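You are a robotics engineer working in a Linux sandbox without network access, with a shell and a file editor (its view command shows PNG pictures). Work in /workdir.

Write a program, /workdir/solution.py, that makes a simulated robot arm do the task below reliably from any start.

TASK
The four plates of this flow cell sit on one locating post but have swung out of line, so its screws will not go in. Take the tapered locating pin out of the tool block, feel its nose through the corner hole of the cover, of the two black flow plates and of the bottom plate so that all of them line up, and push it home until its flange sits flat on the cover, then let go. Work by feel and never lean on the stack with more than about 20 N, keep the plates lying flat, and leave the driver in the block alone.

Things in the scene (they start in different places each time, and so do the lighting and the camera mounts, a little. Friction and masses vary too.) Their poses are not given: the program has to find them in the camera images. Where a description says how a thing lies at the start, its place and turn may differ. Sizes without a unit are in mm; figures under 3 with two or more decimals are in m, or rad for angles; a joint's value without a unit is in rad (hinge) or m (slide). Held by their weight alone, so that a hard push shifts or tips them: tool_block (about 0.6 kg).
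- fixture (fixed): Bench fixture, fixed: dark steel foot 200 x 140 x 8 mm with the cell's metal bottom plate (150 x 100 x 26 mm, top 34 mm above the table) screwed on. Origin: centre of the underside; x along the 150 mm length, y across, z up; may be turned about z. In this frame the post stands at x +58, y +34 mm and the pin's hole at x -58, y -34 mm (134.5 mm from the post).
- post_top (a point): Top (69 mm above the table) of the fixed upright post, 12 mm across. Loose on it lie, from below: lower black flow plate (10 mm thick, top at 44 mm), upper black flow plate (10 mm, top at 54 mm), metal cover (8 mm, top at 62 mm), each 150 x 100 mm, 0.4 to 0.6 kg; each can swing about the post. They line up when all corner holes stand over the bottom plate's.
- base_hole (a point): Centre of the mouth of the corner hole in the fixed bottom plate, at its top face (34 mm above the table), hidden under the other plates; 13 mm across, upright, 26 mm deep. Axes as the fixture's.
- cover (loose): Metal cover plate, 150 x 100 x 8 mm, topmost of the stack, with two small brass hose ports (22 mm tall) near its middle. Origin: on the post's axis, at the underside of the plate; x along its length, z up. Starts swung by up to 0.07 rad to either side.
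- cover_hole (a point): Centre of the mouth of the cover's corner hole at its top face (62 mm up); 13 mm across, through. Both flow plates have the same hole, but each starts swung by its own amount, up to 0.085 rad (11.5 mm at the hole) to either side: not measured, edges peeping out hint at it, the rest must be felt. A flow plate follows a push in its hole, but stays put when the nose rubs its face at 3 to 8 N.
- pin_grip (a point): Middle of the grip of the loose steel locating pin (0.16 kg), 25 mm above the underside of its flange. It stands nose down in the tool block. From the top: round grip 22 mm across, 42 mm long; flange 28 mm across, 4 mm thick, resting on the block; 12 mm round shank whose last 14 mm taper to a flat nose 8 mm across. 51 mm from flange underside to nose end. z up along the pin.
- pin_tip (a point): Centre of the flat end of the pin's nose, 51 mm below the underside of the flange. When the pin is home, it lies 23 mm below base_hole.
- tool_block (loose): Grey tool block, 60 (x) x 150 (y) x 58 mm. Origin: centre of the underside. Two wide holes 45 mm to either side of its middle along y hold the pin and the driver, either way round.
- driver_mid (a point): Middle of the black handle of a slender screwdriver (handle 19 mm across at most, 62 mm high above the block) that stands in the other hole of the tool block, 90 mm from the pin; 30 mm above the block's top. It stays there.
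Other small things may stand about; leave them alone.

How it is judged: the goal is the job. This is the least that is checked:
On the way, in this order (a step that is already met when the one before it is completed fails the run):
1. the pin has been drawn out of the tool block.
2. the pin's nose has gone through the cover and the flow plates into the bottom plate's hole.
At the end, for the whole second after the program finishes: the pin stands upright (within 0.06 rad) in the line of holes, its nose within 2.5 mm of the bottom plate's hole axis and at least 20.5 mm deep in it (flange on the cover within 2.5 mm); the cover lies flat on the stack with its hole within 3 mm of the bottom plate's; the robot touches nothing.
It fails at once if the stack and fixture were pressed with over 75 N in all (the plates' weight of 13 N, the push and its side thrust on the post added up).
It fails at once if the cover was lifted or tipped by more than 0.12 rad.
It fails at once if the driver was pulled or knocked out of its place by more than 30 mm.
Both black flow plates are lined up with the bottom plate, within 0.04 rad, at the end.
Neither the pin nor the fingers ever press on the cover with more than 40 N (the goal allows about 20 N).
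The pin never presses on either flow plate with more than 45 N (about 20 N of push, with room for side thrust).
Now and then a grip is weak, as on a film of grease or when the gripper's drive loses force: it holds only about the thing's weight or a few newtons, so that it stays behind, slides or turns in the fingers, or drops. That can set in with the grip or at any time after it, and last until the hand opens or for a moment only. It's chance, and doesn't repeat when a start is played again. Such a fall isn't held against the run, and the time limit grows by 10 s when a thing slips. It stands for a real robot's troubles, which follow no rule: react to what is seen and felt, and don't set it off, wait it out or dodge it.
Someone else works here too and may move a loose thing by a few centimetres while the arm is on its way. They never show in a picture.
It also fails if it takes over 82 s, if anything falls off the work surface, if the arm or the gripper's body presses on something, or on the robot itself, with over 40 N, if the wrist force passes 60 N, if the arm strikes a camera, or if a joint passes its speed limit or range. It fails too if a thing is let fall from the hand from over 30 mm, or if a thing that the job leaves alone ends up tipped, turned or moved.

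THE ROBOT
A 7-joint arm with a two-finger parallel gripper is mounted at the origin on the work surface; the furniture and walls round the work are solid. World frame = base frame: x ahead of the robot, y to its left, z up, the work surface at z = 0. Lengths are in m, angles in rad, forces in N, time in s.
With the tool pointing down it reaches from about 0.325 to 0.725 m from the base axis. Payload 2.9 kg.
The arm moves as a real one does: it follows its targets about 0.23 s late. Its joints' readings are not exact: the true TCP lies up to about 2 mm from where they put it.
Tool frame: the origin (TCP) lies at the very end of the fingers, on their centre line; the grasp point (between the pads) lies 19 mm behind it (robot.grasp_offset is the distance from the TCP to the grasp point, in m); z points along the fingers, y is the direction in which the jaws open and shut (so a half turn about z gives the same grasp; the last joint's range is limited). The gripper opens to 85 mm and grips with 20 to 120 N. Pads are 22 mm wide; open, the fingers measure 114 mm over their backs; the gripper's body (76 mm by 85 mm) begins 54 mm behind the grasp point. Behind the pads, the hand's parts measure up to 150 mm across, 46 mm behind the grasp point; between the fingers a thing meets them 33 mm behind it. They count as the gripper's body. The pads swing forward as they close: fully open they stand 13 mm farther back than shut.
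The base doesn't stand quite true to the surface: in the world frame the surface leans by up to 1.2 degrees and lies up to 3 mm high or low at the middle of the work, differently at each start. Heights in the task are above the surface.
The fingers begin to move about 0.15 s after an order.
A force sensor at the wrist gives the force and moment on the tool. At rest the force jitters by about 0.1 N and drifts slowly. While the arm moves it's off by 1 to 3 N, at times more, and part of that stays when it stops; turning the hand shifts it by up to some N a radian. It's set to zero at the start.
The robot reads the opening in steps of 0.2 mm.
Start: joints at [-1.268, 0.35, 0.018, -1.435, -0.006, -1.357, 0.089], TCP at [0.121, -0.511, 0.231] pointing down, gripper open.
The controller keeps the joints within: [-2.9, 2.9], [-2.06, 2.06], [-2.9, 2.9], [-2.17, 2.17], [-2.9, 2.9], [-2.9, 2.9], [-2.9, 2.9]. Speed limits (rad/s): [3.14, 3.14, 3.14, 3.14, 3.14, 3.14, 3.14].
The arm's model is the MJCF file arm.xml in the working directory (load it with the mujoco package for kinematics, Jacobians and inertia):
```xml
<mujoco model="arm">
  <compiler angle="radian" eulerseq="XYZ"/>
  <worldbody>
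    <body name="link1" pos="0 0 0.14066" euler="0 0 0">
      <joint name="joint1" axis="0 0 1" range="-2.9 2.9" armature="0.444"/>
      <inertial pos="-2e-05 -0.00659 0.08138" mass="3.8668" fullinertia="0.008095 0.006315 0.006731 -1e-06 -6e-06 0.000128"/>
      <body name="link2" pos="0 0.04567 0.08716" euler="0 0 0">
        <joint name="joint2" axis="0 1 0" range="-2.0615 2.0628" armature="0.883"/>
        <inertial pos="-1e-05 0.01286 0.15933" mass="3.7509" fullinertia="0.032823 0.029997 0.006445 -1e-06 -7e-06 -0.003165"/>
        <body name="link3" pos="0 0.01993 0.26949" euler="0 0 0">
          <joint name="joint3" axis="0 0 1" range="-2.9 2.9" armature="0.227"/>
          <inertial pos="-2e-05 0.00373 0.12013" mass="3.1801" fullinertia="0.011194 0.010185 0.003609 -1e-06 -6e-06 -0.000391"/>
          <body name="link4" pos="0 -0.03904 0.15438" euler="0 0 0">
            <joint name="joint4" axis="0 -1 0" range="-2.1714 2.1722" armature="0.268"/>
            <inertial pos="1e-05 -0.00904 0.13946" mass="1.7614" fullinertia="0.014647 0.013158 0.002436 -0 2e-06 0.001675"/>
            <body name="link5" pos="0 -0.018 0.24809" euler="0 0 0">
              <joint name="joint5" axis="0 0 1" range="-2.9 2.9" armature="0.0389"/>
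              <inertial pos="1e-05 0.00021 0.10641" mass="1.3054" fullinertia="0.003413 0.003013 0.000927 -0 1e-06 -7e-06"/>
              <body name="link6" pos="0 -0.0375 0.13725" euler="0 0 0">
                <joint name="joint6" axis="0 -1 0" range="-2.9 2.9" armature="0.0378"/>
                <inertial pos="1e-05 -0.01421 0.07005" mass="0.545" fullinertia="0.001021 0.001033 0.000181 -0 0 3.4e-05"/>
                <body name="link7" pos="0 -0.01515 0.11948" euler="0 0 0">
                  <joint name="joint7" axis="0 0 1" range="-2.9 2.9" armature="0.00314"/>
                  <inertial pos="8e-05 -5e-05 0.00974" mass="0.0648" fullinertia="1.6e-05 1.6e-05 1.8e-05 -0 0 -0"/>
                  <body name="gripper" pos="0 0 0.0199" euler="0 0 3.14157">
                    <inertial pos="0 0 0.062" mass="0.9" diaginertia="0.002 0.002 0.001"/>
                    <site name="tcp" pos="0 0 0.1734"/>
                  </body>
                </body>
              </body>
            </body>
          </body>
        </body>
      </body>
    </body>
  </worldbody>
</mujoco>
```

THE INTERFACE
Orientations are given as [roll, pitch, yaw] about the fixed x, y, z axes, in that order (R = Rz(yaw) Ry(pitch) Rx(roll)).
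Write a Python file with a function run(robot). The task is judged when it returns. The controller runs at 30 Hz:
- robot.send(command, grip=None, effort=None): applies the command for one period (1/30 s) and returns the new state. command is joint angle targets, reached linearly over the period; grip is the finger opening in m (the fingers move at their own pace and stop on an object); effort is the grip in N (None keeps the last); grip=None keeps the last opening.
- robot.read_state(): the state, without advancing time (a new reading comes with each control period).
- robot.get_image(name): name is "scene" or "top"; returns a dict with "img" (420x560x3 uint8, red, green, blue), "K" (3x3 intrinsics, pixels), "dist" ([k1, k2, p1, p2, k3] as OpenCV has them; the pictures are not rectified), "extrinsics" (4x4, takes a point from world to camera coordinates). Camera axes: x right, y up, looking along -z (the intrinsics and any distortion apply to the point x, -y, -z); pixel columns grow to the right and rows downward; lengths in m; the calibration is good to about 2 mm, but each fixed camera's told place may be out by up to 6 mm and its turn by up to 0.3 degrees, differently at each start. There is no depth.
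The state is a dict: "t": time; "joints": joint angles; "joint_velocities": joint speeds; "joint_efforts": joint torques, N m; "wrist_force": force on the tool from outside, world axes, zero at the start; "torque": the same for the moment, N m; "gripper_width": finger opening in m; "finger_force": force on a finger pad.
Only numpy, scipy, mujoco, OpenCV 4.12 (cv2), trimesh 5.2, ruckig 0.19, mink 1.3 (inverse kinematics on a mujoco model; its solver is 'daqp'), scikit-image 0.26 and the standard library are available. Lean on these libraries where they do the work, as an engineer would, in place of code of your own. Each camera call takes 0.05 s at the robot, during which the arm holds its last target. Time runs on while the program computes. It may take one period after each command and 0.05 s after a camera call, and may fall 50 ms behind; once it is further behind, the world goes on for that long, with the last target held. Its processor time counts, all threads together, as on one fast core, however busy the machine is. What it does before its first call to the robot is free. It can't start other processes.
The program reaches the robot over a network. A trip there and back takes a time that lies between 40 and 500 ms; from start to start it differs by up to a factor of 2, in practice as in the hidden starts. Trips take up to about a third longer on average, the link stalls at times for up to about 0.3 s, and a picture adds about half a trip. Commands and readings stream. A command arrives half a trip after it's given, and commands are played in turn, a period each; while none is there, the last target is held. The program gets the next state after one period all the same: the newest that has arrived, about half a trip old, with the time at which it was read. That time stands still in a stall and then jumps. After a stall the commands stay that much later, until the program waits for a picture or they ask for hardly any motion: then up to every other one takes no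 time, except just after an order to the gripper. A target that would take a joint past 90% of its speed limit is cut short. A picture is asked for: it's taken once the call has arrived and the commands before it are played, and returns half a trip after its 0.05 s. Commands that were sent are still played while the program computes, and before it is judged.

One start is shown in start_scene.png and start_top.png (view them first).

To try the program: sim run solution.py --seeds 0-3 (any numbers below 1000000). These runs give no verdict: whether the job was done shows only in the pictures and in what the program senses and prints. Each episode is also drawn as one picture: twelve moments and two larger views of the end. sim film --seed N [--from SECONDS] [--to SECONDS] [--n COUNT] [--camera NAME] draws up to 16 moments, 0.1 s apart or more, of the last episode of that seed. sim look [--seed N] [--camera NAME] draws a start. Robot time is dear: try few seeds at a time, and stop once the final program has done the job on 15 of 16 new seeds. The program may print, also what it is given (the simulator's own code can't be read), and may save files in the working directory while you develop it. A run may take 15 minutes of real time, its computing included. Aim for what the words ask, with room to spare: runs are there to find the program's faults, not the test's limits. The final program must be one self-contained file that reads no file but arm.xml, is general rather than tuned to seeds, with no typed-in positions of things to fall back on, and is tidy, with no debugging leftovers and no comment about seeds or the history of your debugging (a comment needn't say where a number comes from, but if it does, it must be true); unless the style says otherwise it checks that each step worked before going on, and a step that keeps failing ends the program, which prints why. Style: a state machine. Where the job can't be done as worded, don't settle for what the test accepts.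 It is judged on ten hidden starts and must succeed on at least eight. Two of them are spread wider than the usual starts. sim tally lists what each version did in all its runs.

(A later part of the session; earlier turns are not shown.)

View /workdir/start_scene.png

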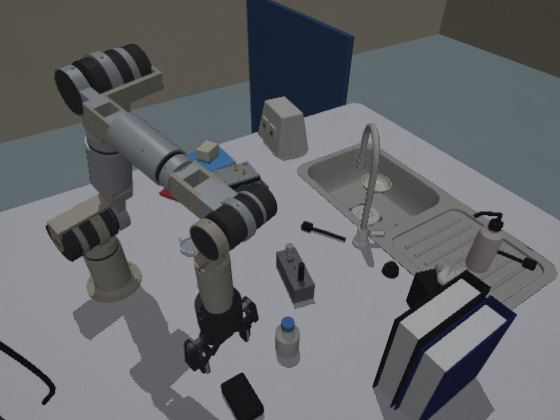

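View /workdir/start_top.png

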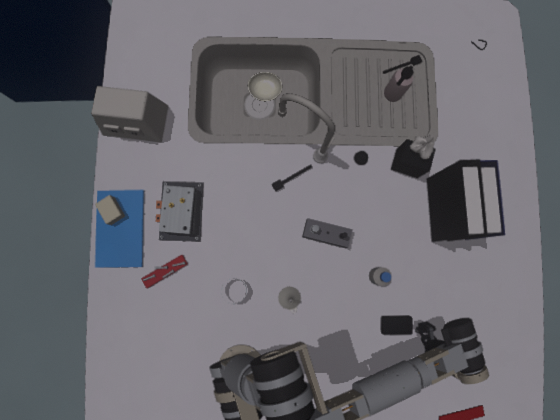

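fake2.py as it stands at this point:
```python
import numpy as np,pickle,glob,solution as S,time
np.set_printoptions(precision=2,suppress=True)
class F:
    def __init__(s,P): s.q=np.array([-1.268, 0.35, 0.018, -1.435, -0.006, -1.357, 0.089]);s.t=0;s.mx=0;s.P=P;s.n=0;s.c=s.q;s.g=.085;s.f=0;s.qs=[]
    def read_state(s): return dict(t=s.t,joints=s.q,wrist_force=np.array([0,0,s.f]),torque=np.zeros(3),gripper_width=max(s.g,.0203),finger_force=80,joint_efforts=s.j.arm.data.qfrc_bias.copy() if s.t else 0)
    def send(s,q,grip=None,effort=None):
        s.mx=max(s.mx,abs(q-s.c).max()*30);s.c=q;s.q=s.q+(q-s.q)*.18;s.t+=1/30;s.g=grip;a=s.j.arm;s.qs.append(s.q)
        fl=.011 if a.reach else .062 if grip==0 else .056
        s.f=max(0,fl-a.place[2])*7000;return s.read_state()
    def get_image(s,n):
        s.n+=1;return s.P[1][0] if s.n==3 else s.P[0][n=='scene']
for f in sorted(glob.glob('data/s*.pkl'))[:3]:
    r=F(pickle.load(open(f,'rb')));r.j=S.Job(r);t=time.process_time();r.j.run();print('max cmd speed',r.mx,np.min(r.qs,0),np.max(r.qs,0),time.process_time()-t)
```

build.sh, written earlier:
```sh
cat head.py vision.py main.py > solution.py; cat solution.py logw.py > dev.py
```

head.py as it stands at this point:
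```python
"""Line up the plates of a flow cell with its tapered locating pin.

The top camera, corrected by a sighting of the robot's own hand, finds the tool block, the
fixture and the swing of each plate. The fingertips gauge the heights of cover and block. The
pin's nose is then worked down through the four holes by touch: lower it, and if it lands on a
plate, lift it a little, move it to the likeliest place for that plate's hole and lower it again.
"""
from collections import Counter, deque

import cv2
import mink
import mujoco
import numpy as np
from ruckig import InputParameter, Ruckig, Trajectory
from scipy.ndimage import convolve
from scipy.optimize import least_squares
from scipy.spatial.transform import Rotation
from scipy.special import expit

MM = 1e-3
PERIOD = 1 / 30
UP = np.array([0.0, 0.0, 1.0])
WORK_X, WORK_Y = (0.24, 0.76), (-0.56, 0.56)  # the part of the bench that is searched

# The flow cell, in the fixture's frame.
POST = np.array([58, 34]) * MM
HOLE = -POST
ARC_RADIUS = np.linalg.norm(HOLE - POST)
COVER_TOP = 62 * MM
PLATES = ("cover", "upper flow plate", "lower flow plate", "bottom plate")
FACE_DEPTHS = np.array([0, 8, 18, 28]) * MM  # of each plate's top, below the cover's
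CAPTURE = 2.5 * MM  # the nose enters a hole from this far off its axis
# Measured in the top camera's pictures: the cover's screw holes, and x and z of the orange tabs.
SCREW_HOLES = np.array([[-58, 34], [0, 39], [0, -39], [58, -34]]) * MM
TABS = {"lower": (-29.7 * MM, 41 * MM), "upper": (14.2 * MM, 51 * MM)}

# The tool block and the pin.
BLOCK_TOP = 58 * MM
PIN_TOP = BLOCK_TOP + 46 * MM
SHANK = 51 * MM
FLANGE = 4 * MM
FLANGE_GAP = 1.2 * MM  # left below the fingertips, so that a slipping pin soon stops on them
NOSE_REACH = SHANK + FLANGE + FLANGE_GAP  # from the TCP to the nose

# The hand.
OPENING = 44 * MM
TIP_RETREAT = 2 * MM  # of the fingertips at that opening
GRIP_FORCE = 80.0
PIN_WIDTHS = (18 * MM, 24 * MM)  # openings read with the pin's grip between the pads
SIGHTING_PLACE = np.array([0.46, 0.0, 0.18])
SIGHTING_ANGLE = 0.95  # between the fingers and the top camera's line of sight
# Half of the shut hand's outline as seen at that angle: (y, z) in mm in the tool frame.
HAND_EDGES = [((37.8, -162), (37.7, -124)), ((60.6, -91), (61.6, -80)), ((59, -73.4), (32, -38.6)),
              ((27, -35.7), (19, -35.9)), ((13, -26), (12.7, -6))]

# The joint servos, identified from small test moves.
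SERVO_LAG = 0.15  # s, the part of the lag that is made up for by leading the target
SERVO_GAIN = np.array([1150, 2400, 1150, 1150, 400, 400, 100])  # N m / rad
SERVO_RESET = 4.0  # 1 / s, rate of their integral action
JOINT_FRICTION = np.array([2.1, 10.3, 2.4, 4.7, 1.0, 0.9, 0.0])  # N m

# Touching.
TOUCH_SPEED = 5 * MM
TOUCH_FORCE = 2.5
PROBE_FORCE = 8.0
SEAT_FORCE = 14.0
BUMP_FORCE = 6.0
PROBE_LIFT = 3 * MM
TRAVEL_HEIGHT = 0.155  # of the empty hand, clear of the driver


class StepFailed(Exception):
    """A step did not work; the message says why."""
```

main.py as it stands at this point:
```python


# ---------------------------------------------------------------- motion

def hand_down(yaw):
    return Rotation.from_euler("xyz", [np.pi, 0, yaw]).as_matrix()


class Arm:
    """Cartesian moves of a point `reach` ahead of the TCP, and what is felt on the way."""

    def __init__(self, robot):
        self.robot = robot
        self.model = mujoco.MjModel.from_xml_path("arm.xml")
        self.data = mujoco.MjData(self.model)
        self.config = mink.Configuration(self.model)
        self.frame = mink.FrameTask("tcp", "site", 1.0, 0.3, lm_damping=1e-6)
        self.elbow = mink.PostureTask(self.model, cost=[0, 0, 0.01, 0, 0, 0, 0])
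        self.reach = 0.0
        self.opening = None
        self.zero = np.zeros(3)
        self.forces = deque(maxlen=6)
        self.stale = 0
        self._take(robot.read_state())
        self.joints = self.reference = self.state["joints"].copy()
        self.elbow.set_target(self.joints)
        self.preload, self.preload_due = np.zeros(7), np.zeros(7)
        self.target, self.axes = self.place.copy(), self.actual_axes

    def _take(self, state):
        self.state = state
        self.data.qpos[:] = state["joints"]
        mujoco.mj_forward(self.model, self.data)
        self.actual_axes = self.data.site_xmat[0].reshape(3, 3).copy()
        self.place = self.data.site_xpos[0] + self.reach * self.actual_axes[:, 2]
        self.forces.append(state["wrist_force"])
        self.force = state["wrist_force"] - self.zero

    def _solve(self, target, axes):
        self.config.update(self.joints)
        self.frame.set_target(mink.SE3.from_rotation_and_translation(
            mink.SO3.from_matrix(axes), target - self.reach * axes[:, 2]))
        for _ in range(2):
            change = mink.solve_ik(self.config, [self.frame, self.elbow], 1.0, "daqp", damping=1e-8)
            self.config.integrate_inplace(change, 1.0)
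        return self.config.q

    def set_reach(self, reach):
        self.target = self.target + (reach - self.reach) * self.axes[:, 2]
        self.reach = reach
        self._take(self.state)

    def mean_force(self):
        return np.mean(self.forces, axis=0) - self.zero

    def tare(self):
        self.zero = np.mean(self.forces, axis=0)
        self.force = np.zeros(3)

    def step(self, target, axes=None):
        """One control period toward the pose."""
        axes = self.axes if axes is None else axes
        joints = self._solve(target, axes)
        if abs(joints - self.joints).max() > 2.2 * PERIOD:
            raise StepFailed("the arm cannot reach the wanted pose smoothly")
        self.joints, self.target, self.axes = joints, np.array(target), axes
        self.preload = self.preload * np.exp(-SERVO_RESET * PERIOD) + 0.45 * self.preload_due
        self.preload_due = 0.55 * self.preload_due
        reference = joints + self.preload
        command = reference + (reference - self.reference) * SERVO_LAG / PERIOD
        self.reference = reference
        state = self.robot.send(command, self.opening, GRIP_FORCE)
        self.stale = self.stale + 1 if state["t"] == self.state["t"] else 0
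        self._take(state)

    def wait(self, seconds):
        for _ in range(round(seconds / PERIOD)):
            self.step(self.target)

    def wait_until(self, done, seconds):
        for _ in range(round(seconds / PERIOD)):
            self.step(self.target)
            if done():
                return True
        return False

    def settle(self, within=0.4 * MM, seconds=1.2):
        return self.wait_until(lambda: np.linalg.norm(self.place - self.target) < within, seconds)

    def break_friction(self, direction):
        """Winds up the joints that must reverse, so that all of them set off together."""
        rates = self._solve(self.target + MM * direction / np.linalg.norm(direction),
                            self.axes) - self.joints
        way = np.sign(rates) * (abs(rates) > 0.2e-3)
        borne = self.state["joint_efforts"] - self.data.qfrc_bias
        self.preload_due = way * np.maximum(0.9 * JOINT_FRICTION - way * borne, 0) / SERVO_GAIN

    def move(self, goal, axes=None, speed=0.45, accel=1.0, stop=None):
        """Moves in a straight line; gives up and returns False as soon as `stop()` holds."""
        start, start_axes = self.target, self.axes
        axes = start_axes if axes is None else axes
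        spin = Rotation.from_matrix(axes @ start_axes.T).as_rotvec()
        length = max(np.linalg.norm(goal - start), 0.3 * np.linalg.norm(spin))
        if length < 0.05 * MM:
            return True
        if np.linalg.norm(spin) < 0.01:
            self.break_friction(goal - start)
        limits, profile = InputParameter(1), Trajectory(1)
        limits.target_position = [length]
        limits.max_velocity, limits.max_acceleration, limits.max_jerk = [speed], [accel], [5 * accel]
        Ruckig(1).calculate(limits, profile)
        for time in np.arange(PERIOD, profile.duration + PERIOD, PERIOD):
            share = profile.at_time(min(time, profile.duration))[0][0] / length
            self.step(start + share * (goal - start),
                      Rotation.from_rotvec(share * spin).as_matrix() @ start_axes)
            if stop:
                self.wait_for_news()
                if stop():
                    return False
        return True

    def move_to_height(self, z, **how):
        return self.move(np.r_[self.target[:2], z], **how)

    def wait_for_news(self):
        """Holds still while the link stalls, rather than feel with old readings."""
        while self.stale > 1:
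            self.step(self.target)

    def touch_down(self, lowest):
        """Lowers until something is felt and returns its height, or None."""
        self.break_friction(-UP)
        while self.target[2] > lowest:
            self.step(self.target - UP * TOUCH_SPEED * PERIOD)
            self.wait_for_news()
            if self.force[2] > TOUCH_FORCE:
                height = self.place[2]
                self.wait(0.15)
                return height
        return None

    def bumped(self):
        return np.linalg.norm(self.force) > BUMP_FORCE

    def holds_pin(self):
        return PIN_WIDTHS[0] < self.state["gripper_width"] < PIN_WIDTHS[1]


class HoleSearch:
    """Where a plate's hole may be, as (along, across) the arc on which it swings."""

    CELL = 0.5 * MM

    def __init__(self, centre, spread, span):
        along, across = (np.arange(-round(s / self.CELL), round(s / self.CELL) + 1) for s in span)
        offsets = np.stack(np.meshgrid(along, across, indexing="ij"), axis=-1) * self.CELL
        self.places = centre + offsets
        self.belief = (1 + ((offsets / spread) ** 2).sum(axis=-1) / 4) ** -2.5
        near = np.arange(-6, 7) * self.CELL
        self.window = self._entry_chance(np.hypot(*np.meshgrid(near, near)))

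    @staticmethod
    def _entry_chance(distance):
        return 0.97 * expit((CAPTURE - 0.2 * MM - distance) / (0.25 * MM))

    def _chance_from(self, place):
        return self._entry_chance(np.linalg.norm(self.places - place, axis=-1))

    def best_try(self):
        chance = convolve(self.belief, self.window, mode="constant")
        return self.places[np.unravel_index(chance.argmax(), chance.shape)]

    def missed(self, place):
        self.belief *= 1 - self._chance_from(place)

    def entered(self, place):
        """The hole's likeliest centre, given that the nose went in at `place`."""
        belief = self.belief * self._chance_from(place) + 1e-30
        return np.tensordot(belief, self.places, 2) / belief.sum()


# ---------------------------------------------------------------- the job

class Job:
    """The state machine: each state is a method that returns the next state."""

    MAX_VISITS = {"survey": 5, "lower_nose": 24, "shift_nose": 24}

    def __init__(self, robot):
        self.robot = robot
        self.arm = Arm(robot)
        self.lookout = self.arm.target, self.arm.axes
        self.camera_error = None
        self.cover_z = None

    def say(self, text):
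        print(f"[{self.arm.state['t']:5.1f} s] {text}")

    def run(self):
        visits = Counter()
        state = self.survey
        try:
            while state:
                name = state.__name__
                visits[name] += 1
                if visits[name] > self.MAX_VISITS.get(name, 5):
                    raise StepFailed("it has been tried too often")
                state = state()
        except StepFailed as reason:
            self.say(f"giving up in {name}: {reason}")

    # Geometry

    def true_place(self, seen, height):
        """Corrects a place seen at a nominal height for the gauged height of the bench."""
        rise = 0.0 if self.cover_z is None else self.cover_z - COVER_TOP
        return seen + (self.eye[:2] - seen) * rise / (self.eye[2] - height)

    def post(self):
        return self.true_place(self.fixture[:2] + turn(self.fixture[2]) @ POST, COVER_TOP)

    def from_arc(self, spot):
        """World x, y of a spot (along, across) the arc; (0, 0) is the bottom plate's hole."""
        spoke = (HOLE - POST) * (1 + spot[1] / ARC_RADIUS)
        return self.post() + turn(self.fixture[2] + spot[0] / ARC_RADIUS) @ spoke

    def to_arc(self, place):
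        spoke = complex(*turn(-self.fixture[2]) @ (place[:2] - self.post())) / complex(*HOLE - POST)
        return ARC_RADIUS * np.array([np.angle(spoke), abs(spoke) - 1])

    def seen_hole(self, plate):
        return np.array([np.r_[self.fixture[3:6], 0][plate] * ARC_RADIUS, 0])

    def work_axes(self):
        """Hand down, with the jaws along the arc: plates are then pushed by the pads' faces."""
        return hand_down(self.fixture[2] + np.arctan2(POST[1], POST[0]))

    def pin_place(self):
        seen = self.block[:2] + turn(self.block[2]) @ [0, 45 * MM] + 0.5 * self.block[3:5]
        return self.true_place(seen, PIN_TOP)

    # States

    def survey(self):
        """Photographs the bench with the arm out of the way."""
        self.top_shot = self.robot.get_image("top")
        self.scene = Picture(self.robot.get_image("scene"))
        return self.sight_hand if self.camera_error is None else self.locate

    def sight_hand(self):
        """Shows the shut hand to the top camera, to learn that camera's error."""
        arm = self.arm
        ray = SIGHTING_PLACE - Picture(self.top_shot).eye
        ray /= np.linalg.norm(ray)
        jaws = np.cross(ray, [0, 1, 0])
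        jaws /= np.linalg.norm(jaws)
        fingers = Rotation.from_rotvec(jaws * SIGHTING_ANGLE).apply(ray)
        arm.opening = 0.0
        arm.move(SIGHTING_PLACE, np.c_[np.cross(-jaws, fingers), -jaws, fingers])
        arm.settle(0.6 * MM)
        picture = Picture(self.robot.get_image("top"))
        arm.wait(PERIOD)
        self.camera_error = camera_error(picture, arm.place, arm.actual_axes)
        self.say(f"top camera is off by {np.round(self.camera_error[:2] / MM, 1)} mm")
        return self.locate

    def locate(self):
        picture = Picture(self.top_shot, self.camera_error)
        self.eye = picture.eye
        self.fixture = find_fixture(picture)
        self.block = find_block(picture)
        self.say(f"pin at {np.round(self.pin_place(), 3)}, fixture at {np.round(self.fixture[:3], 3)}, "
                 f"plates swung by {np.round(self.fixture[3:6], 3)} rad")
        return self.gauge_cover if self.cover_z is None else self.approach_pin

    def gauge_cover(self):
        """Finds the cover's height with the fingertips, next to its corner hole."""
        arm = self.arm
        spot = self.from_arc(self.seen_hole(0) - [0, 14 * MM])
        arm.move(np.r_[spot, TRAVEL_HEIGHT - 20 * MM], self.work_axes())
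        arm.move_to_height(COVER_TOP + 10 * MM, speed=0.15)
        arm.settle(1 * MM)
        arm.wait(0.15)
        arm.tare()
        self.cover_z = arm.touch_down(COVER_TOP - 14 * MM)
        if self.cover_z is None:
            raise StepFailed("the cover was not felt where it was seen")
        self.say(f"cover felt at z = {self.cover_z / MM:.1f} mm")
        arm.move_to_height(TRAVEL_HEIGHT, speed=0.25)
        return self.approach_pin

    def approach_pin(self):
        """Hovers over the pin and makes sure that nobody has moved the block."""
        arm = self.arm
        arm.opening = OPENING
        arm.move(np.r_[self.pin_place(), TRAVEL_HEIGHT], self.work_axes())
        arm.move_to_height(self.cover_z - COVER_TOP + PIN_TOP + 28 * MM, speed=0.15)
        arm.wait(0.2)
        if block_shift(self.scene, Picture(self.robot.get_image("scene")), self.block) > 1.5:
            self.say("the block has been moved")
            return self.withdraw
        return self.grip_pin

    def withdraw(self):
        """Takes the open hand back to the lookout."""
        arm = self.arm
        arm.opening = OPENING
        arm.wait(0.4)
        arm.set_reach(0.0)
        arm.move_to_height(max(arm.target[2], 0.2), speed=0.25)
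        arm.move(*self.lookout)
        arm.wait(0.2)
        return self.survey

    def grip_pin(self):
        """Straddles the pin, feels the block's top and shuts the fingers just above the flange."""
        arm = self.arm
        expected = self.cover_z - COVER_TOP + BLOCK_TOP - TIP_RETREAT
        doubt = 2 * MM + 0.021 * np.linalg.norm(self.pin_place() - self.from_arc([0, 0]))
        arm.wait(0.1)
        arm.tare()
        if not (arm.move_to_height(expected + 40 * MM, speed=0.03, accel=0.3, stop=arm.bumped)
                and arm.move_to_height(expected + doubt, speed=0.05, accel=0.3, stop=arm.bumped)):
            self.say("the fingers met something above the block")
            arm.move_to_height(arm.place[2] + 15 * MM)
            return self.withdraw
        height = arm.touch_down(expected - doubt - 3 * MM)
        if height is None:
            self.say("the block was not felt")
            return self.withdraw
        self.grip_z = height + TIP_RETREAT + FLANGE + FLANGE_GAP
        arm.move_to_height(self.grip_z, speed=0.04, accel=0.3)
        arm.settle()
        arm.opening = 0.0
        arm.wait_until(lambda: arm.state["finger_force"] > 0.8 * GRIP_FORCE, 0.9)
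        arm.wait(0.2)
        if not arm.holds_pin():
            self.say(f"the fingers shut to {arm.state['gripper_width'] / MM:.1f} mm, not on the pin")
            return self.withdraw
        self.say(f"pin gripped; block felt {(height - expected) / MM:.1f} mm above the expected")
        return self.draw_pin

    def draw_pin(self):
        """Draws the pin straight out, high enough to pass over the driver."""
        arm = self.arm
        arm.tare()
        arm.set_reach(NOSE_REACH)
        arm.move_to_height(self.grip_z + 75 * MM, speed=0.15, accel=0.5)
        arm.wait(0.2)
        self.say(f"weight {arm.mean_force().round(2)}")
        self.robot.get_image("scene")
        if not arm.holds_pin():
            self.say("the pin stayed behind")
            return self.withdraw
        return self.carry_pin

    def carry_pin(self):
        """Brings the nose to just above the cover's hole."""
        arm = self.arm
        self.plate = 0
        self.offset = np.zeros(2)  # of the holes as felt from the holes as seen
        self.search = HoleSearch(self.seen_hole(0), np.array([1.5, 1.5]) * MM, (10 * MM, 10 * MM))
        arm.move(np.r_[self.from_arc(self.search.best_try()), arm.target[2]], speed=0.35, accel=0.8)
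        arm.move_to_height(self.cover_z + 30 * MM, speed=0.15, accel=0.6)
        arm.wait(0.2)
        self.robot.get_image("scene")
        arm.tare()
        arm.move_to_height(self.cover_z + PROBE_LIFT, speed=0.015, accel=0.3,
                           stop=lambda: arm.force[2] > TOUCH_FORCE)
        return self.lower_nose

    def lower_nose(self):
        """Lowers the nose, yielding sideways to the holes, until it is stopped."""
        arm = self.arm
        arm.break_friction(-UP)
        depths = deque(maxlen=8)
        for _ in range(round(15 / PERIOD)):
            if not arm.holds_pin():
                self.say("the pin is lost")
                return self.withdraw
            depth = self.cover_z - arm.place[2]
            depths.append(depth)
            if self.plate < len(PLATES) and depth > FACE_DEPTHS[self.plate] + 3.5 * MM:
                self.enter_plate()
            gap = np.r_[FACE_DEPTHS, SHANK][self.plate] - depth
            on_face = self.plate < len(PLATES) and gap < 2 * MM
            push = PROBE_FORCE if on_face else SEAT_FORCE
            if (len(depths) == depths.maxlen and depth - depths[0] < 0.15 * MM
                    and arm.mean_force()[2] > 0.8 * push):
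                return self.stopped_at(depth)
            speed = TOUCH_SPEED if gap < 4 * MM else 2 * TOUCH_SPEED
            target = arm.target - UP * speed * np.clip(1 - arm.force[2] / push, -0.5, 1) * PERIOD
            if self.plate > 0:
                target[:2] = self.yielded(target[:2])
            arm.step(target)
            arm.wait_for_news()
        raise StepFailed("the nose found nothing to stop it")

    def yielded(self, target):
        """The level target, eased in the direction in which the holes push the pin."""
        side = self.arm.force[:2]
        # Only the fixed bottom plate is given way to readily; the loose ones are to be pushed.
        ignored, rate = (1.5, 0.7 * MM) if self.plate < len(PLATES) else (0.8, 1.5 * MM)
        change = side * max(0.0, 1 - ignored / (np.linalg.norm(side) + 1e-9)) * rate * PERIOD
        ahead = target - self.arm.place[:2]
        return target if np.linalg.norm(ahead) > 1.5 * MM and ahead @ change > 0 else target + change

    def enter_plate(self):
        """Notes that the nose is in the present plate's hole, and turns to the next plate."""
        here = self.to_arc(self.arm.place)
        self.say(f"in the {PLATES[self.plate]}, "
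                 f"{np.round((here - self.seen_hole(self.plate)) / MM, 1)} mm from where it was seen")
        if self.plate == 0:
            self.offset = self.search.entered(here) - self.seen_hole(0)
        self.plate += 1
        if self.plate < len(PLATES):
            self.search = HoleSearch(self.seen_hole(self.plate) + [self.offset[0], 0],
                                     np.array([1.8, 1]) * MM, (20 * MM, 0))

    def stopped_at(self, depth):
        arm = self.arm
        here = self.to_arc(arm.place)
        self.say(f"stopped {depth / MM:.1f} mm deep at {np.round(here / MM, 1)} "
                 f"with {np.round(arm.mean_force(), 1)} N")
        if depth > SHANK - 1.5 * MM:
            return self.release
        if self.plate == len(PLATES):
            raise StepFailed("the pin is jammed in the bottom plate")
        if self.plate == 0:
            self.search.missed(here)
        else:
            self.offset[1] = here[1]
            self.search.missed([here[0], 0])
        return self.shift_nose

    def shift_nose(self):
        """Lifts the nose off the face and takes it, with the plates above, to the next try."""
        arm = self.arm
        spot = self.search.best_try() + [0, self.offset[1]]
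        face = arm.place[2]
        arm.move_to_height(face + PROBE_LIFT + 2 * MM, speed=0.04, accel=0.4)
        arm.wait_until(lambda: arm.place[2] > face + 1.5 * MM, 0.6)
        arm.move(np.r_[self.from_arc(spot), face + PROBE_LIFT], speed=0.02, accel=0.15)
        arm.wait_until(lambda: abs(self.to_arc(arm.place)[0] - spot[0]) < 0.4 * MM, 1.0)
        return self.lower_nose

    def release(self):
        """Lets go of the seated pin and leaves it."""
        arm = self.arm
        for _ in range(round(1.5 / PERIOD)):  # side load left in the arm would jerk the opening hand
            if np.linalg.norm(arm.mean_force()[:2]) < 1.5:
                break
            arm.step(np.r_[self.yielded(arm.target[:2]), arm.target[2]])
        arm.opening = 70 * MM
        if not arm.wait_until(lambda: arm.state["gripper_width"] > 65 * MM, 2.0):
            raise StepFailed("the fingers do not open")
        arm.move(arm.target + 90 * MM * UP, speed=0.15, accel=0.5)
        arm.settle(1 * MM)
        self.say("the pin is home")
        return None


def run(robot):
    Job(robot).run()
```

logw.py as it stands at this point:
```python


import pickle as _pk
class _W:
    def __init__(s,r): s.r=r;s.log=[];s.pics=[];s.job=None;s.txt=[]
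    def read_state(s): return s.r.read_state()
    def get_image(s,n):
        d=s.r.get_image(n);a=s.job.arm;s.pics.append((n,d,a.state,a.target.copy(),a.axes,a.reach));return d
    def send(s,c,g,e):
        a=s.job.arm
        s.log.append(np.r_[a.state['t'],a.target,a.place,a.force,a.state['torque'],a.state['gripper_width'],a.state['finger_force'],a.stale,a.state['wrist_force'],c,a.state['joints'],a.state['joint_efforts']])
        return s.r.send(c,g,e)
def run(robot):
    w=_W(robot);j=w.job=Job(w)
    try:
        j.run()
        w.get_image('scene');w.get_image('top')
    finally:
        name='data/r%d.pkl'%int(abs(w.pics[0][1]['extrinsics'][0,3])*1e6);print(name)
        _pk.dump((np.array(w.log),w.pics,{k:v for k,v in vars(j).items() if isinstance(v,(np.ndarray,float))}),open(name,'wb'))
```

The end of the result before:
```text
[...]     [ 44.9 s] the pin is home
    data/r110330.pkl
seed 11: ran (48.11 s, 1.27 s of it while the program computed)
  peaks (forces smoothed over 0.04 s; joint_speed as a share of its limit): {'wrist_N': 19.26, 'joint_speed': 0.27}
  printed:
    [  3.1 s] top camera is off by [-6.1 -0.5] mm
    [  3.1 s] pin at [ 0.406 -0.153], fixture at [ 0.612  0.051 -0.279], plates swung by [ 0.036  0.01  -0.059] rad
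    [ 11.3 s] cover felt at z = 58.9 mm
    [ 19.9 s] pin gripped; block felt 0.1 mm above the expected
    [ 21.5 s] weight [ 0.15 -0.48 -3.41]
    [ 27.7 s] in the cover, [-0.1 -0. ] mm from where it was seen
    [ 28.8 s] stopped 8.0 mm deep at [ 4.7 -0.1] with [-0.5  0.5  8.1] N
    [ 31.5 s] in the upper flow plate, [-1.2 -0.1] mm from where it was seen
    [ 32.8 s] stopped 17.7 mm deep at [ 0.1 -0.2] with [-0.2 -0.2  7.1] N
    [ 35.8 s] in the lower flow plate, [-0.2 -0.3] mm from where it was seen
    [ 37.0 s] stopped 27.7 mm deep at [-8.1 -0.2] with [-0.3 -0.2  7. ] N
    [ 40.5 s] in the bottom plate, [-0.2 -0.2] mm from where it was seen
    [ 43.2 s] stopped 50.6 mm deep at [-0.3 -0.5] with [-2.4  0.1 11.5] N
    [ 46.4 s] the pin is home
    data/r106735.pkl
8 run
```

```bash
cd /workdir; cat > pk.py <<'E'
import pickle,numpy as np,pl,sys,cv2
out=[]
for n in sys.argv[1:]:
  L,P,V=pickle.load(open('data/r%s.pkl'%n,'rb'));L=L[L[:,0]>5]
  pl.plot(L[:,0],[(n,np.c_[L[:,16:19],L[:,14]/8])],'m.png',H=190);out.append(cv2.imread('m.png'))
cv2.imwrite('m2.png',np.vstack(out))
E
python pk.py 96515 96937 125222 120628 100540 92267 110330 106735; python -c "
import pickle,numpy as np,pl
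L,P,V=pickle.load(open('data/r96515.pkl','rb'));L=L[(L[:,0]>14)&(L[:,0]<30)]
pl.plot(L[:,0],[('z',L[:,[3,6]].clip(0,.08)*1e3),('F',L[:,16:19].clip(-8,12)),('T',L[:,10:13]),('w',L[:,13].clip(.019,.023)*1e3),('ff',L[:,14])],'m.png',H=220)"
```

View /workdir/m2.png

View /workdir/m.png

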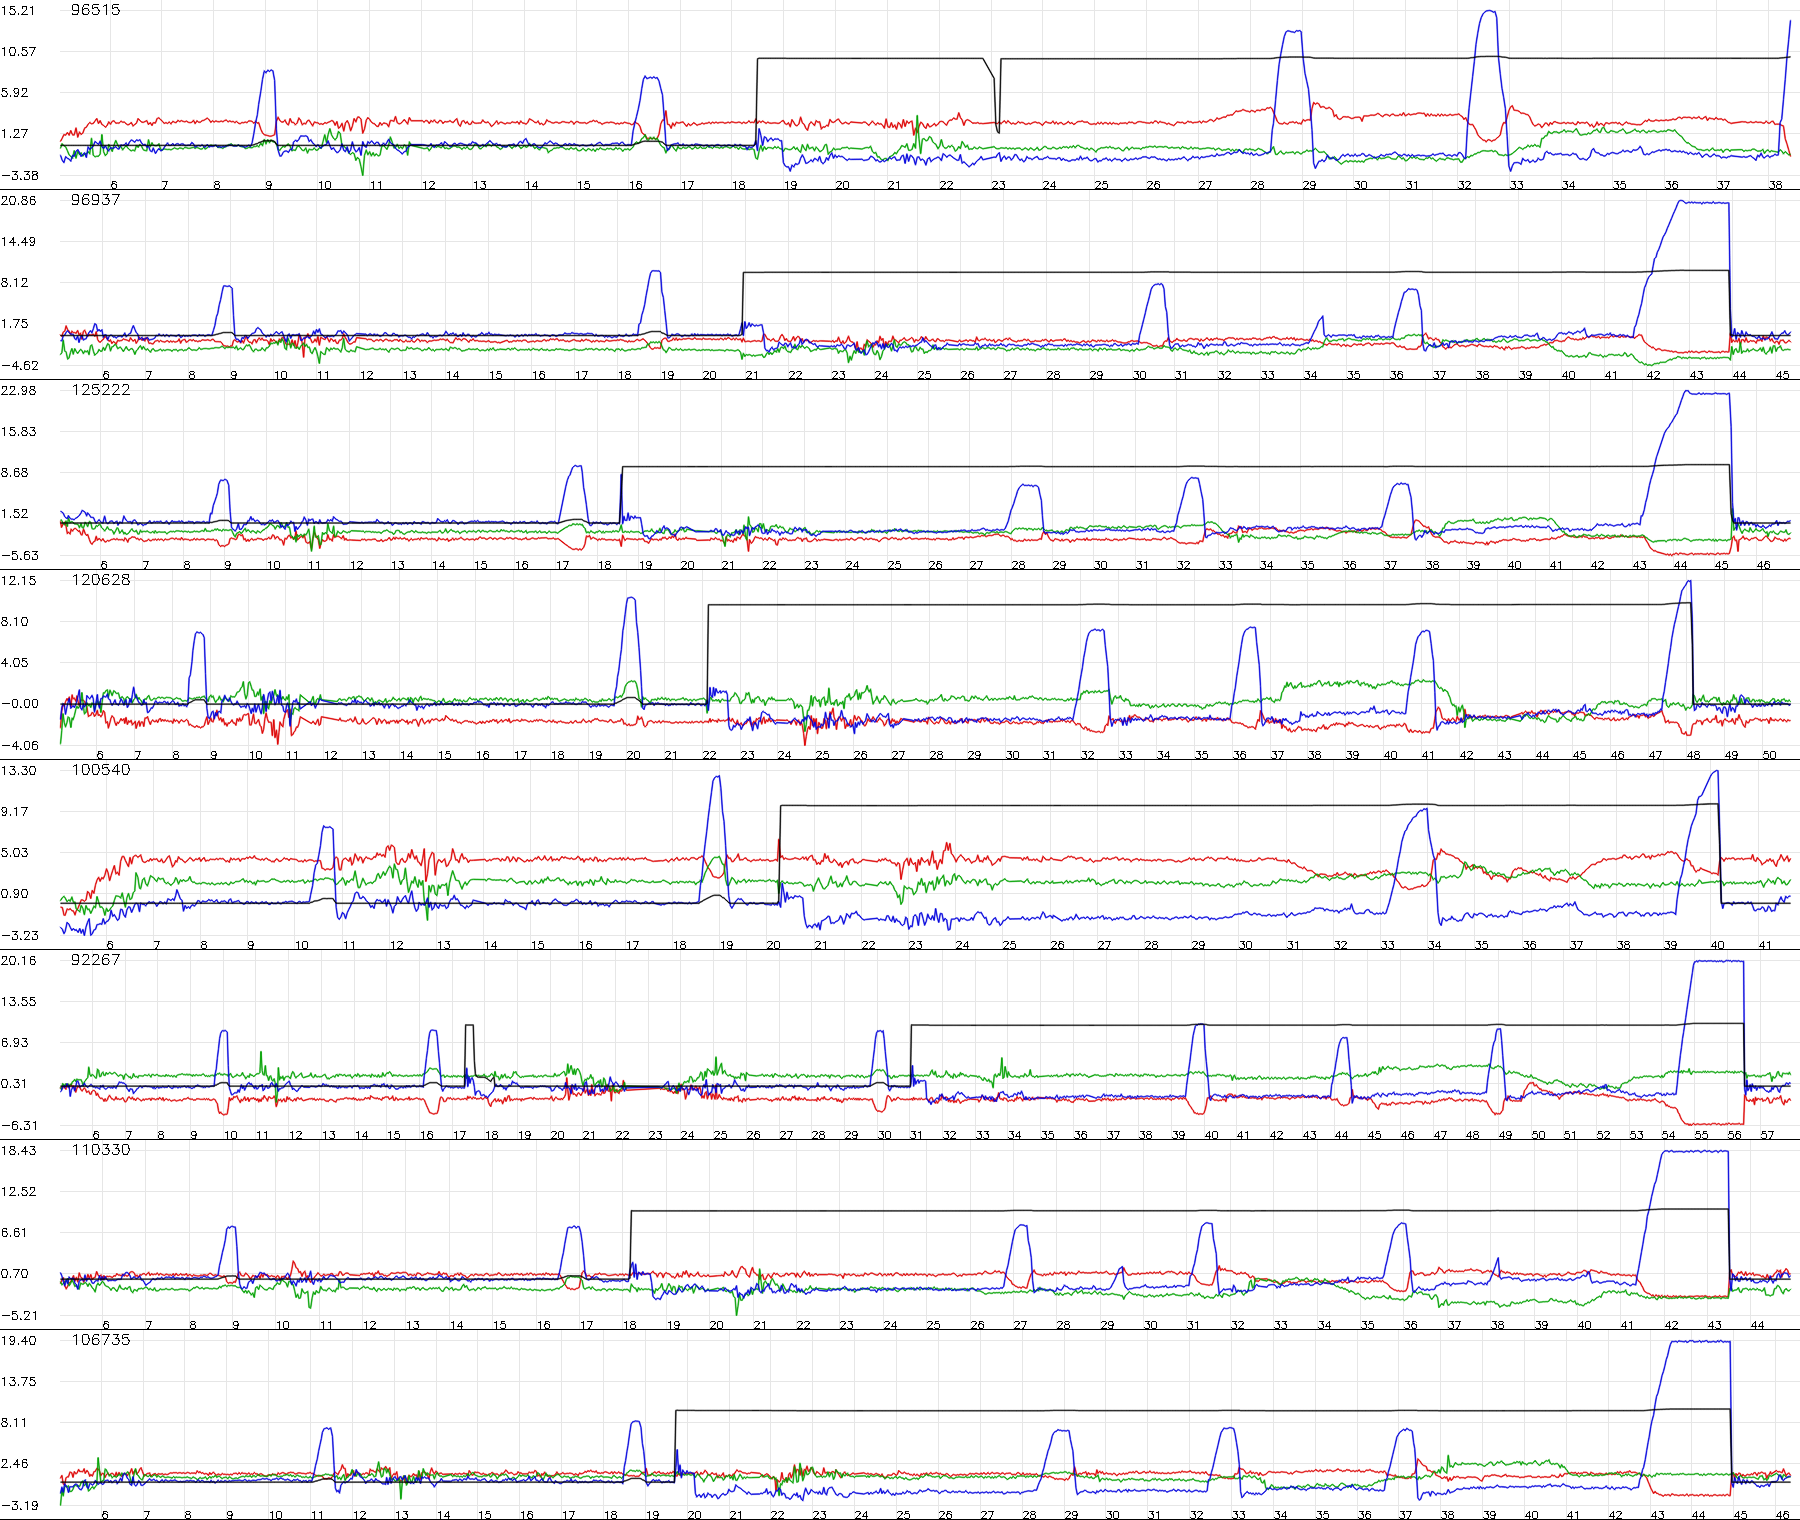

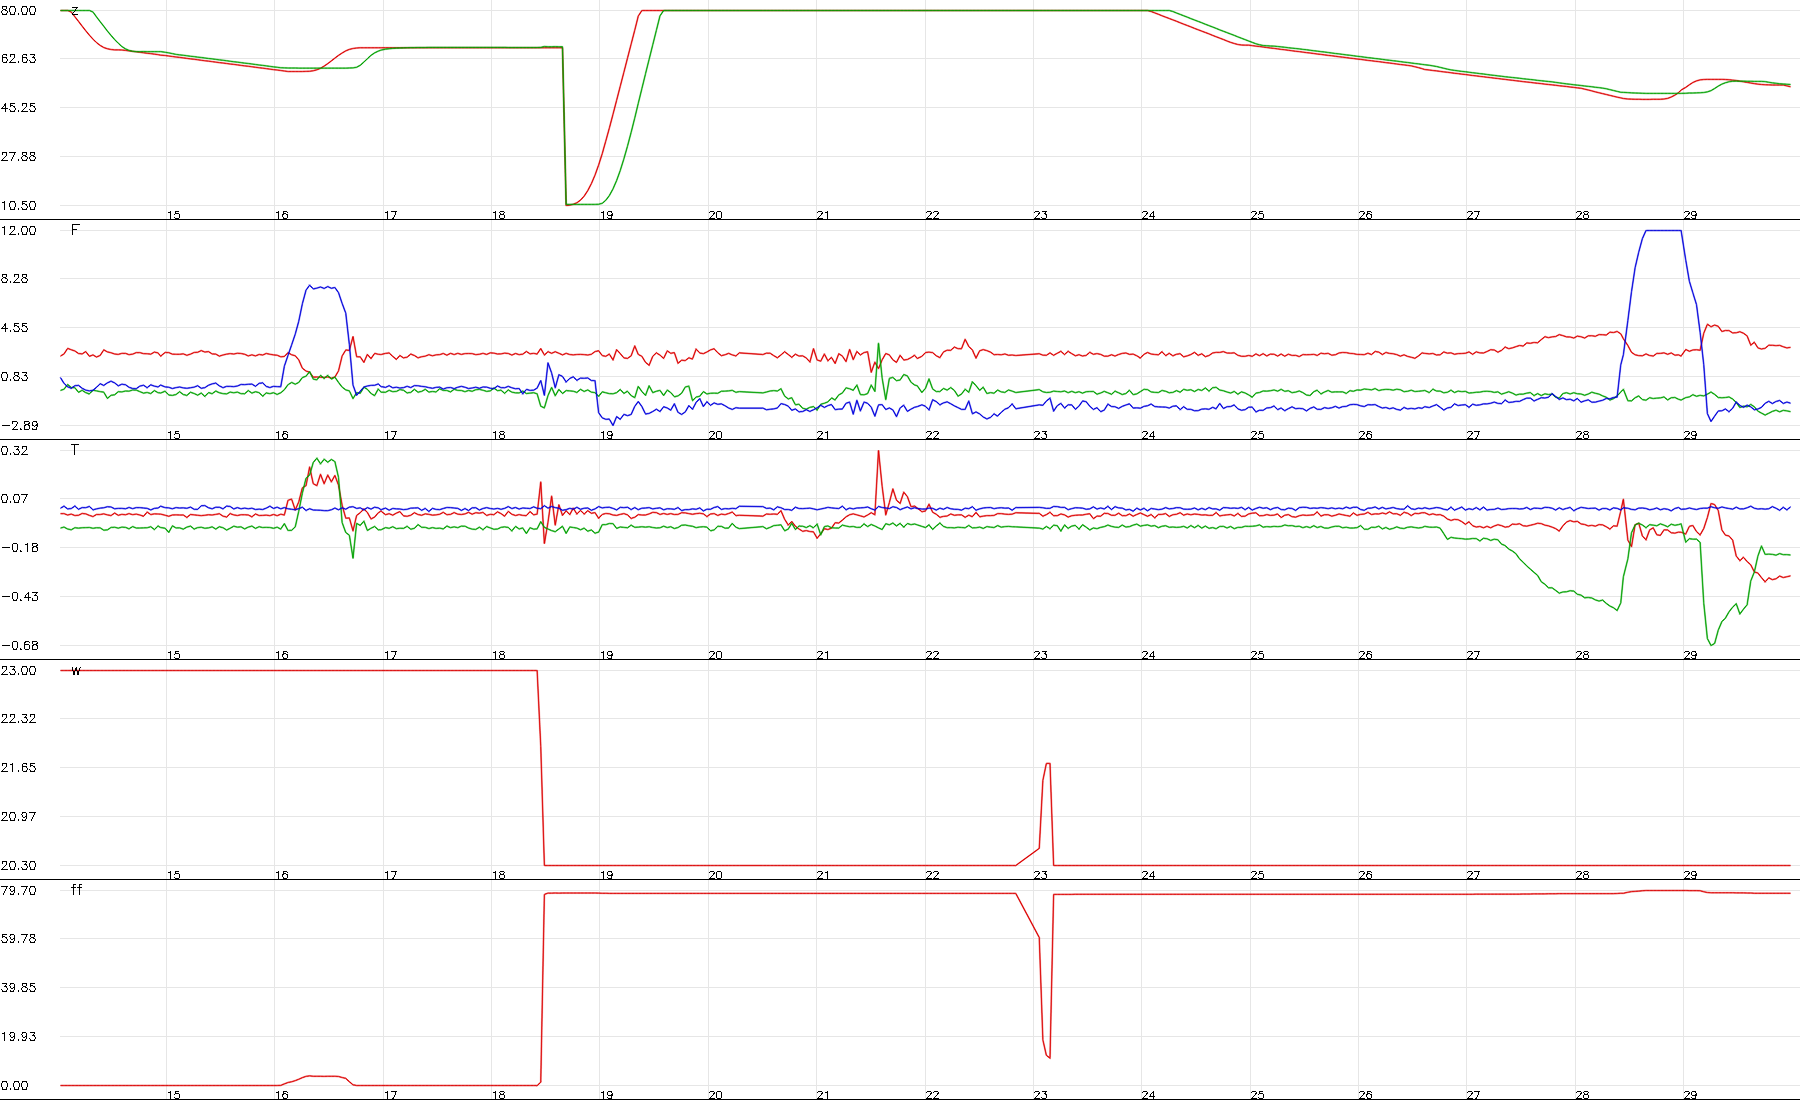

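```bash
cd /workdir; python - <<'E'
s=open('head.py').read()
s=s.replace("FACE_DEPTHS = np.array([0, 8, 18, 28]) * MM  # of each plate's top, below the cover's\n","STOP_DEPTHS = np.array([0, 8, 18, 28, 51]) * MM  # of the nose: on each plate's top, and home\nHOME = len(PLATES)\n")
s=s.replace("SHANK = 51 * MM\n","").replace("NOSE_REACH = SHANK + FLANGE + FLANGE_GAP  # from the TCP to the nose\n","NOSE_REACH = STOP_DEPTHS[HOME] + FLANGE + FLANGE_GAP  # from the TCP to the nose\nMAX_SLIDE = 40 * MM  # any more and the pin is out of the fingers\n")
s=s.replace("SEAT_FORCE = 14.0","SEAT_FORCE = 12.0")
open('head.py','w').write(s)

s=open('main.py').read()
s=s.replace("        self.stale = 0\n","        self.stale = 0\n        self.slackened = False  # the grip has been weak since this was last cleared\n")
s=s.replace("""        self.force = state["wrist_force"] - self.zero

""","""        self.force = state["wrist_force"] - self.zero
        self.slackened |= self.grip_is_weak()

""")
s=s.replace("""    def holds_pin(self):""","""    def touched(self):
        return self.force[2] > TOUCH_FORCE

    def ease_off(self):
        \"\"\"Stops pushing: takes the present place as the target.\"\"\"
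        self.step((self.target + self.place) / 2)
        self.step(self.place)

    def grip_is_weak(self):
        return self.state["finger_force"] < 0.6 * GRIP_FORCE

    def holds_pin(self):""").replace("            if self.force[2] > TOUCH_FORCE:\n                height","            if self.touched():\n                height")
s=s.replace("""            self.say(f"giving up in {name}: {reason}")
""","""            self.say(f"giving up in {name}: {reason}")
            self.robot.send(self.arm.state["joints"])
""")
s=s.replace('''    def seen_hole(self, plate):
        return np.array([np.r_[self.fixture[3:6], 0][plate] * ARC_RADIUS, 0])

''','''    def depth(self):
        return self.cover_z - self.arm.place[2]

    def beside_hole(self):
        """A place on the cover's bare face, near enough to its hole to be at the same height."""
        return self.from_arc([self.holes[0], self.across - 17 * MM])

    def search(self, plate):
        """The cover's hole is sought in the plane; the others, held by it, along the arc only."""
        if plate not in self.searches:
            self.searches[plate] = (
                HoleSearch([self.holes[0], self.across], 1.5 * MM, (10 * MM, 10 * MM)) if plate == 0
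                else HoleSearch([self.holes[plate], 0], 1.8 * MM, (22 * MM, 0)))
        return self.searches[plate]

''')
s=s.replace('''        return hand_down(self.fixture[2] + np.arctan2(POST[1], POST[0]))''','''        yaw = self.fixture[2] + np.arctan2(POST[1], POST[0])
        return hand_down((yaw + 1.0) % np.pi - 1.0)''')
s=s.replace("""        self.block = find_block(picture)
""","""        self.holes = np.r_[self.fixture[3:6], 0] * ARC_RADIUS  # each plate's, along the arc
        self.across = 0.0  # where the arc is felt to lie, from where it is seen
        self.searches = {}
        self.block = find_block(picture)
""")
s=s.replace("""        spot = self.from_arc(self.seen_hole(0) - [0, 14 * MM])
        arm.move(np.r_[spot, TRAVEL_HEIGHT - 20 * MM], self.work_axes())
        arm.move_to_height(COVER_TOP + 10 * MM, speed=0.15)""","""        arm.move(np.r_[self.beside_hole(), TRAVEL_HEIGHT - 15 * MM], self.work_axes())
        arm.move_to_height(COVER_TOP + 13 * MM, speed=0.15)""").replace("COVER_TOP - 14 * MM","COVER_TOP - 16 * MM")
s=s.replace('"""Straddles the pin, feels the block\'s top and shuts the fingers just above the flange."""','"""Lowers the open fingers round the pin until they feel the block\'s top."""').replace("grip_pin","straddle_pin")
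a=s.index("        arm.move_to_height(self.grip_z, speed=0.04");b=s.index("def run(robot):")
s=s[:a]+'''        return self.grip_pin

    def grip_pin(self):
        """Shuts the fingers just above the flange."""
        arm = self.arm
        arm.set_reach(0.0)
        arm.move_to_height(self.grip_z, speed=0.04, accel=0.3)
        arm.settle()
        arm.tare()
        arm.opening = 0.0
        arm.wait_until(lambda: not arm.grip_is_weak(), 0.9)
        arm.wait(0.15)
        if not arm.holds_pin():
            self.say(f"the fingers shut to {arm.state['gripper_width'] / MM:.1f} mm, not on the pin")
            return self.withdraw
        self.say("pin gripped")
        arm.set_reach(NOSE_REACH)
        arm.slackened = arm.grip_is_weak()
        return self.draw_pin

    def draw_pin(self):
        """Draws the pin straight out, high enough to pass over the driver."""
        arm = self.arm
        out = self.grip_z + 72 * MM
        for goal, speed in ((out, 0.2),):
            arm.move_to_height(goal, speed=speed, accel=0.6, stop=lambda: arm.slackened)
        arm.wait(0.15)
        return self.put_back if arm.slackened or not arm.holds_pin() else self.carry_pin

    def put_back(self):
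        """After a weak grip over the block, sets the pin down in it to take it afresh."""
        arm = self.arm
        self.say("the grip went weak while drawing the pin")
        arm.wait(0.2)
        seated = self.grip_z - NOSE_REACH
        if arm.holds_pin():
            arm.move_to_height(seated, speed=0.018, accel=0.2,
                               stop=lambda: arm.force[2] > BUMP_FORCE / 2 or not arm.holds_pin())
            arm.ease_off()
        if not arm.holds_pin():
            return self.withdraw
        if arm.place[2] > seated + MAX_SLIDE + 3 * MM:
            self.say("the nose missed the block's hole; going on with this grip")
            arm.move_to_height(self.grip_z + 72 * MM + MAX_SLIDE, speed=0.2)
            return self.carry_pin
        arm.opening = OPENING
        arm.wait(0.6)
        return self.grip_pin

    def carry_pin(self):
        """Brings the nose over the cover's hole."""
        arm = self.arm
        arm.move(np.r_[self.from_arc(self.search(0).best_try()), arm.target[2]], speed=0.4, accel=0.9)
        if not arm.holds_pin():
            return self.pin_lost
        if arm.slackened and not arm.grip_is_weak():
            return self.gauge_pin
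        arm.move_to_height(self.cover_z + MAX_SLIDE + 2 * MM, speed=0.15, accel=0.7)
        if not arm.slackened:
            arm.move_to_height(self.cover_z + 20 * MM, speed=0.1, accel=0.5)
        self.gauged = False
        self.near_cover()
        return self.lower_nose

    def near_cover(self):
        """Comes down to just above the cover, ready for a pin that has slid down in the fingers."""
        arm = self.arm
        arm.wait(0.35)
        arm.tare()
        if not arm.move_to_height(self.cover_z + PROBE_LIFT, speed=0.012, accel=0.3, stop=arm.touched):
            arm.ease_off()

    def press(self, sideways):
        """Lowers the nose until it is stopped, yielding to the holes if `sideways`."""
        arm = self.arm
        arm.break_friction(-UP)
        depths = deque(maxlen=8)
        for _ in range(round(15 / PERIOD)):
            if not arm.holds_pin():
                return
            depths.append(self.depth())
            ahead = np.searchsorted(STOP_DEPTHS[:HOME] + 2.5 * MM, depths[-1])
            gap = STOP_DEPTHS[ahead] - depths[-1]
            push = PROBE_FORCE if ahead < HOME and gap < 2 * MM else SEAT_FORCE
            if (len(depths) == depths.maxlen and depths[-1] - depths[0] < 0.15 * MM
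                    and arm.mean_force()[2] > 0.8 * push):
                return
            speed = TOUCH_SPEED if gap < 4 * MM else 2 * TOUCH_SPEED
            target = arm.target - UP * speed * np.clip(1 - arm.force[2] / push, -0.5, 1) * PERIOD
            if sideways and ahead > 0:
                target[:2] += self.give(fixed=ahead == HOME)
            arm.step(target)
            arm.wait_for_news()
        raise StepFailed("the nose found nothing to stop it")

    def give(self, fixed):
        """One period's way with the side force: readily in the fixed plate, less in loose ones."""
        arm = self.arm
        ignored, rate = (0.8, 1.5 * MM) if fixed else (1.5, 0.7 * MM)
        side = arm.force[:2]
        change = side * max(0.0, 1 - ignored / (np.linalg.norm(side) + 1e-9)) * rate * PERIOD
        lead = arm.target[:2] - arm.place[:2]
        return 0.0 if np.linalg.norm(lead) > 1.5 * MM and lead @ change > 0 else change

    def lower_nose(self):
        """Lowers the nose and tells from its depth what has stopped it."""
        arm = self.arm
        tried = self.to_arc(arm.place)
        self.press(sideways=True)
        if not arm.holds_pin():
            return self.pin_lost
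        if arm.grip_is_weak():  # the push has slid the flange up to the fingertips
            arm.set_reach(NOSE_REACH - FLANGE_GAP)
            arm.slackened = False
        depth, here = self.depth(), self.to_arc(arm.place)
        self.plate = int(abs(STOP_DEPTHS - depth).argmin())
        self.say(f"stopped {depth / MM:.1f} mm deep by {arm.mean_force()[2]:.0f} N, "
                 f"{here[0] / MM:.1f} mm along the arc")
        on_stop = -1.5 * MM < depth - STOP_DEPTHS[self.plate] < 2.2 * MM
        if on_stop and self.plate == HOME:
            return self.release
        if not on_stop or arm.slackened or (self.plate == 0 and not self.gauged):
            return self.gauge_pin
        if self.plate == 0:
            self.search(0).missed(here)
            return self.shift_nose
        if 0 in self.searches:  # how far off the cover's hole was seen holds for the others too
            self.holes += self.searches.pop(0).entered(tried)[0] - self.holes[0]
        self.across = here[1]
        self.search(self.plate).missed([here[0], 0])
        return self.shift_nose

    def shift_nose(self):
        """Lifts the nose off the face and takes it, with the plates above, to the next try."""
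        arm = self.arm
        spot = self.search(self.plate).best_try() + [0, self.across if self.plate else 0]
        face = arm.place[2]
        arm.move_to_height(face + PROBE_LIFT + 2 * MM, speed=0.04, accel=0.4)
        arm.wait_until(lambda: arm.place[2] > face + 1.5 * MM, 0.6)
        if arm.move(np.r_[self.from_arc(spot), face + PROBE_LIFT], speed=0.02, accel=0.15,
                    stop=lambda: np.linalg.norm(arm.force[:2]) > SEAT_FORCE):
            arm.wait_until(lambda: abs(self.to_arc(arm.place)[0] - spot[0]) < 0.4 * MM, 1.0)
        else:
            arm.ease_off()
        return self.lower_nose

    def gauge_pin(self):
        """Finds how far the pin has slid in the fingers, by setting its nose on the cover."""
        arm = self.arm
        self.say("the pin may have slid in the fingers; gauging it")
        arm.set_reach(NOSE_REACH)
        left_depth, left_at = self.depth(), self.to_arc(arm.place)
        clear = self.cover_z + MAX_SLIDE + 2 * MM
        if arm.target[2] < clear and not arm.move_to_height(
                clear, speed=0.04, accel=0.3, stop=lambda: arm.force[2] < -PROBE_FORCE):
            raise StepFailed("the pin is jammed in the plates")
        arm.move(np.r_[self.beside_hole(), clear], speed=0.15, accel=0.7)
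        arm.slackened = False
        self.near_cover()
        self.press(sideways=False)
        if not arm.holds_pin():
            return self.pin_lost
        slide = -self.depth()
        self.say(f"it has slid by {slide / MM:.1f} mm")
        arm.set_reach(NOSE_REACH + slide)
        for plate in np.flatnonzero(STOP_DEPTHS[:HOME] + 4 * MM < left_depth + slide):
            self.holes[plate], self.across = left_at  # these were left lined up with the pin
            self.searches.pop(plate, None)
        self.gauged, self.plate = True, 0
        return self.shift_nose

    def pin_lost(self):
        self.say("the pin has dropped out of the fingers")
        return self.withdraw

    def release(self):
        """Lets go of the seated pin and leaves it."""
        arm = self.arm
        arm.ease_off()
        arm.opening = 70 * MM
        if not arm.wait_until(lambda: arm.state["gripper_width"] > 65 * MM, 2.0):
            raise StepFailed("the fingers do not open")
        arm.move(arm.target + 90 * MM * UP, speed=0.15, accel=0.5)
        arm.settle(1 * MM)
        self.say("the pin is home")
        return None


'''+s[b:]
s=s.replace('''        out = self.grip_z + 72 * MM
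        for goal, speed in ((out, 0.2),):
            arm.move_to_height(goal, speed=speed, accel=0.6, stop=lambda: arm.slackened)
''','''        arm.move_to_height(self.grip_z + 72 * MM, speed=0.2, accel=0.6, stop=lambda: arm.slackened)
''')
open('main.py','w').write(s)
s=open('logw.py').read().replace("def send(s,c,g,e)","def send(s,c,g=None,e=None)");open('logw.py','w').write(s)
E
sh build.sh; OMP_NUM_THREADS=1 python fake2.py | tail -8
```

```text
max cmd speed 1.0541552000565644 [-1.27  0.26  0.02 -1.74 -0.01 -1.64 -0.73] [ 0.47  0.56  0.02 -1.44  0.9  -0.94  0.73] 4.123596431
[  2.1 s] top camera is off by [5.6 0.1] mm
[  2.1 s] pin at [ 0.48 -0.27], fixture at [ 0.62  0.09 -0.25], plates swung by [ 0.02 -0.05 -0.07] rad
[  7.9 s] cover felt at z = 61.3 mm
[ 16.4 s] pin gripped
[ 31.4 s] stopped 51.9 mm deep by 11 N, 3.0 mm along the arc
[ 32.6 s] the pin is home
max cmd speed 0.9512161081573887 [-1.27  0.33  0.02 -1.62 -0.01 -1.64 -0.7 ] [ 0.19  0.61  0.02 -1.3   0.9  -0.97  0.73] 2.9564469000000013
```

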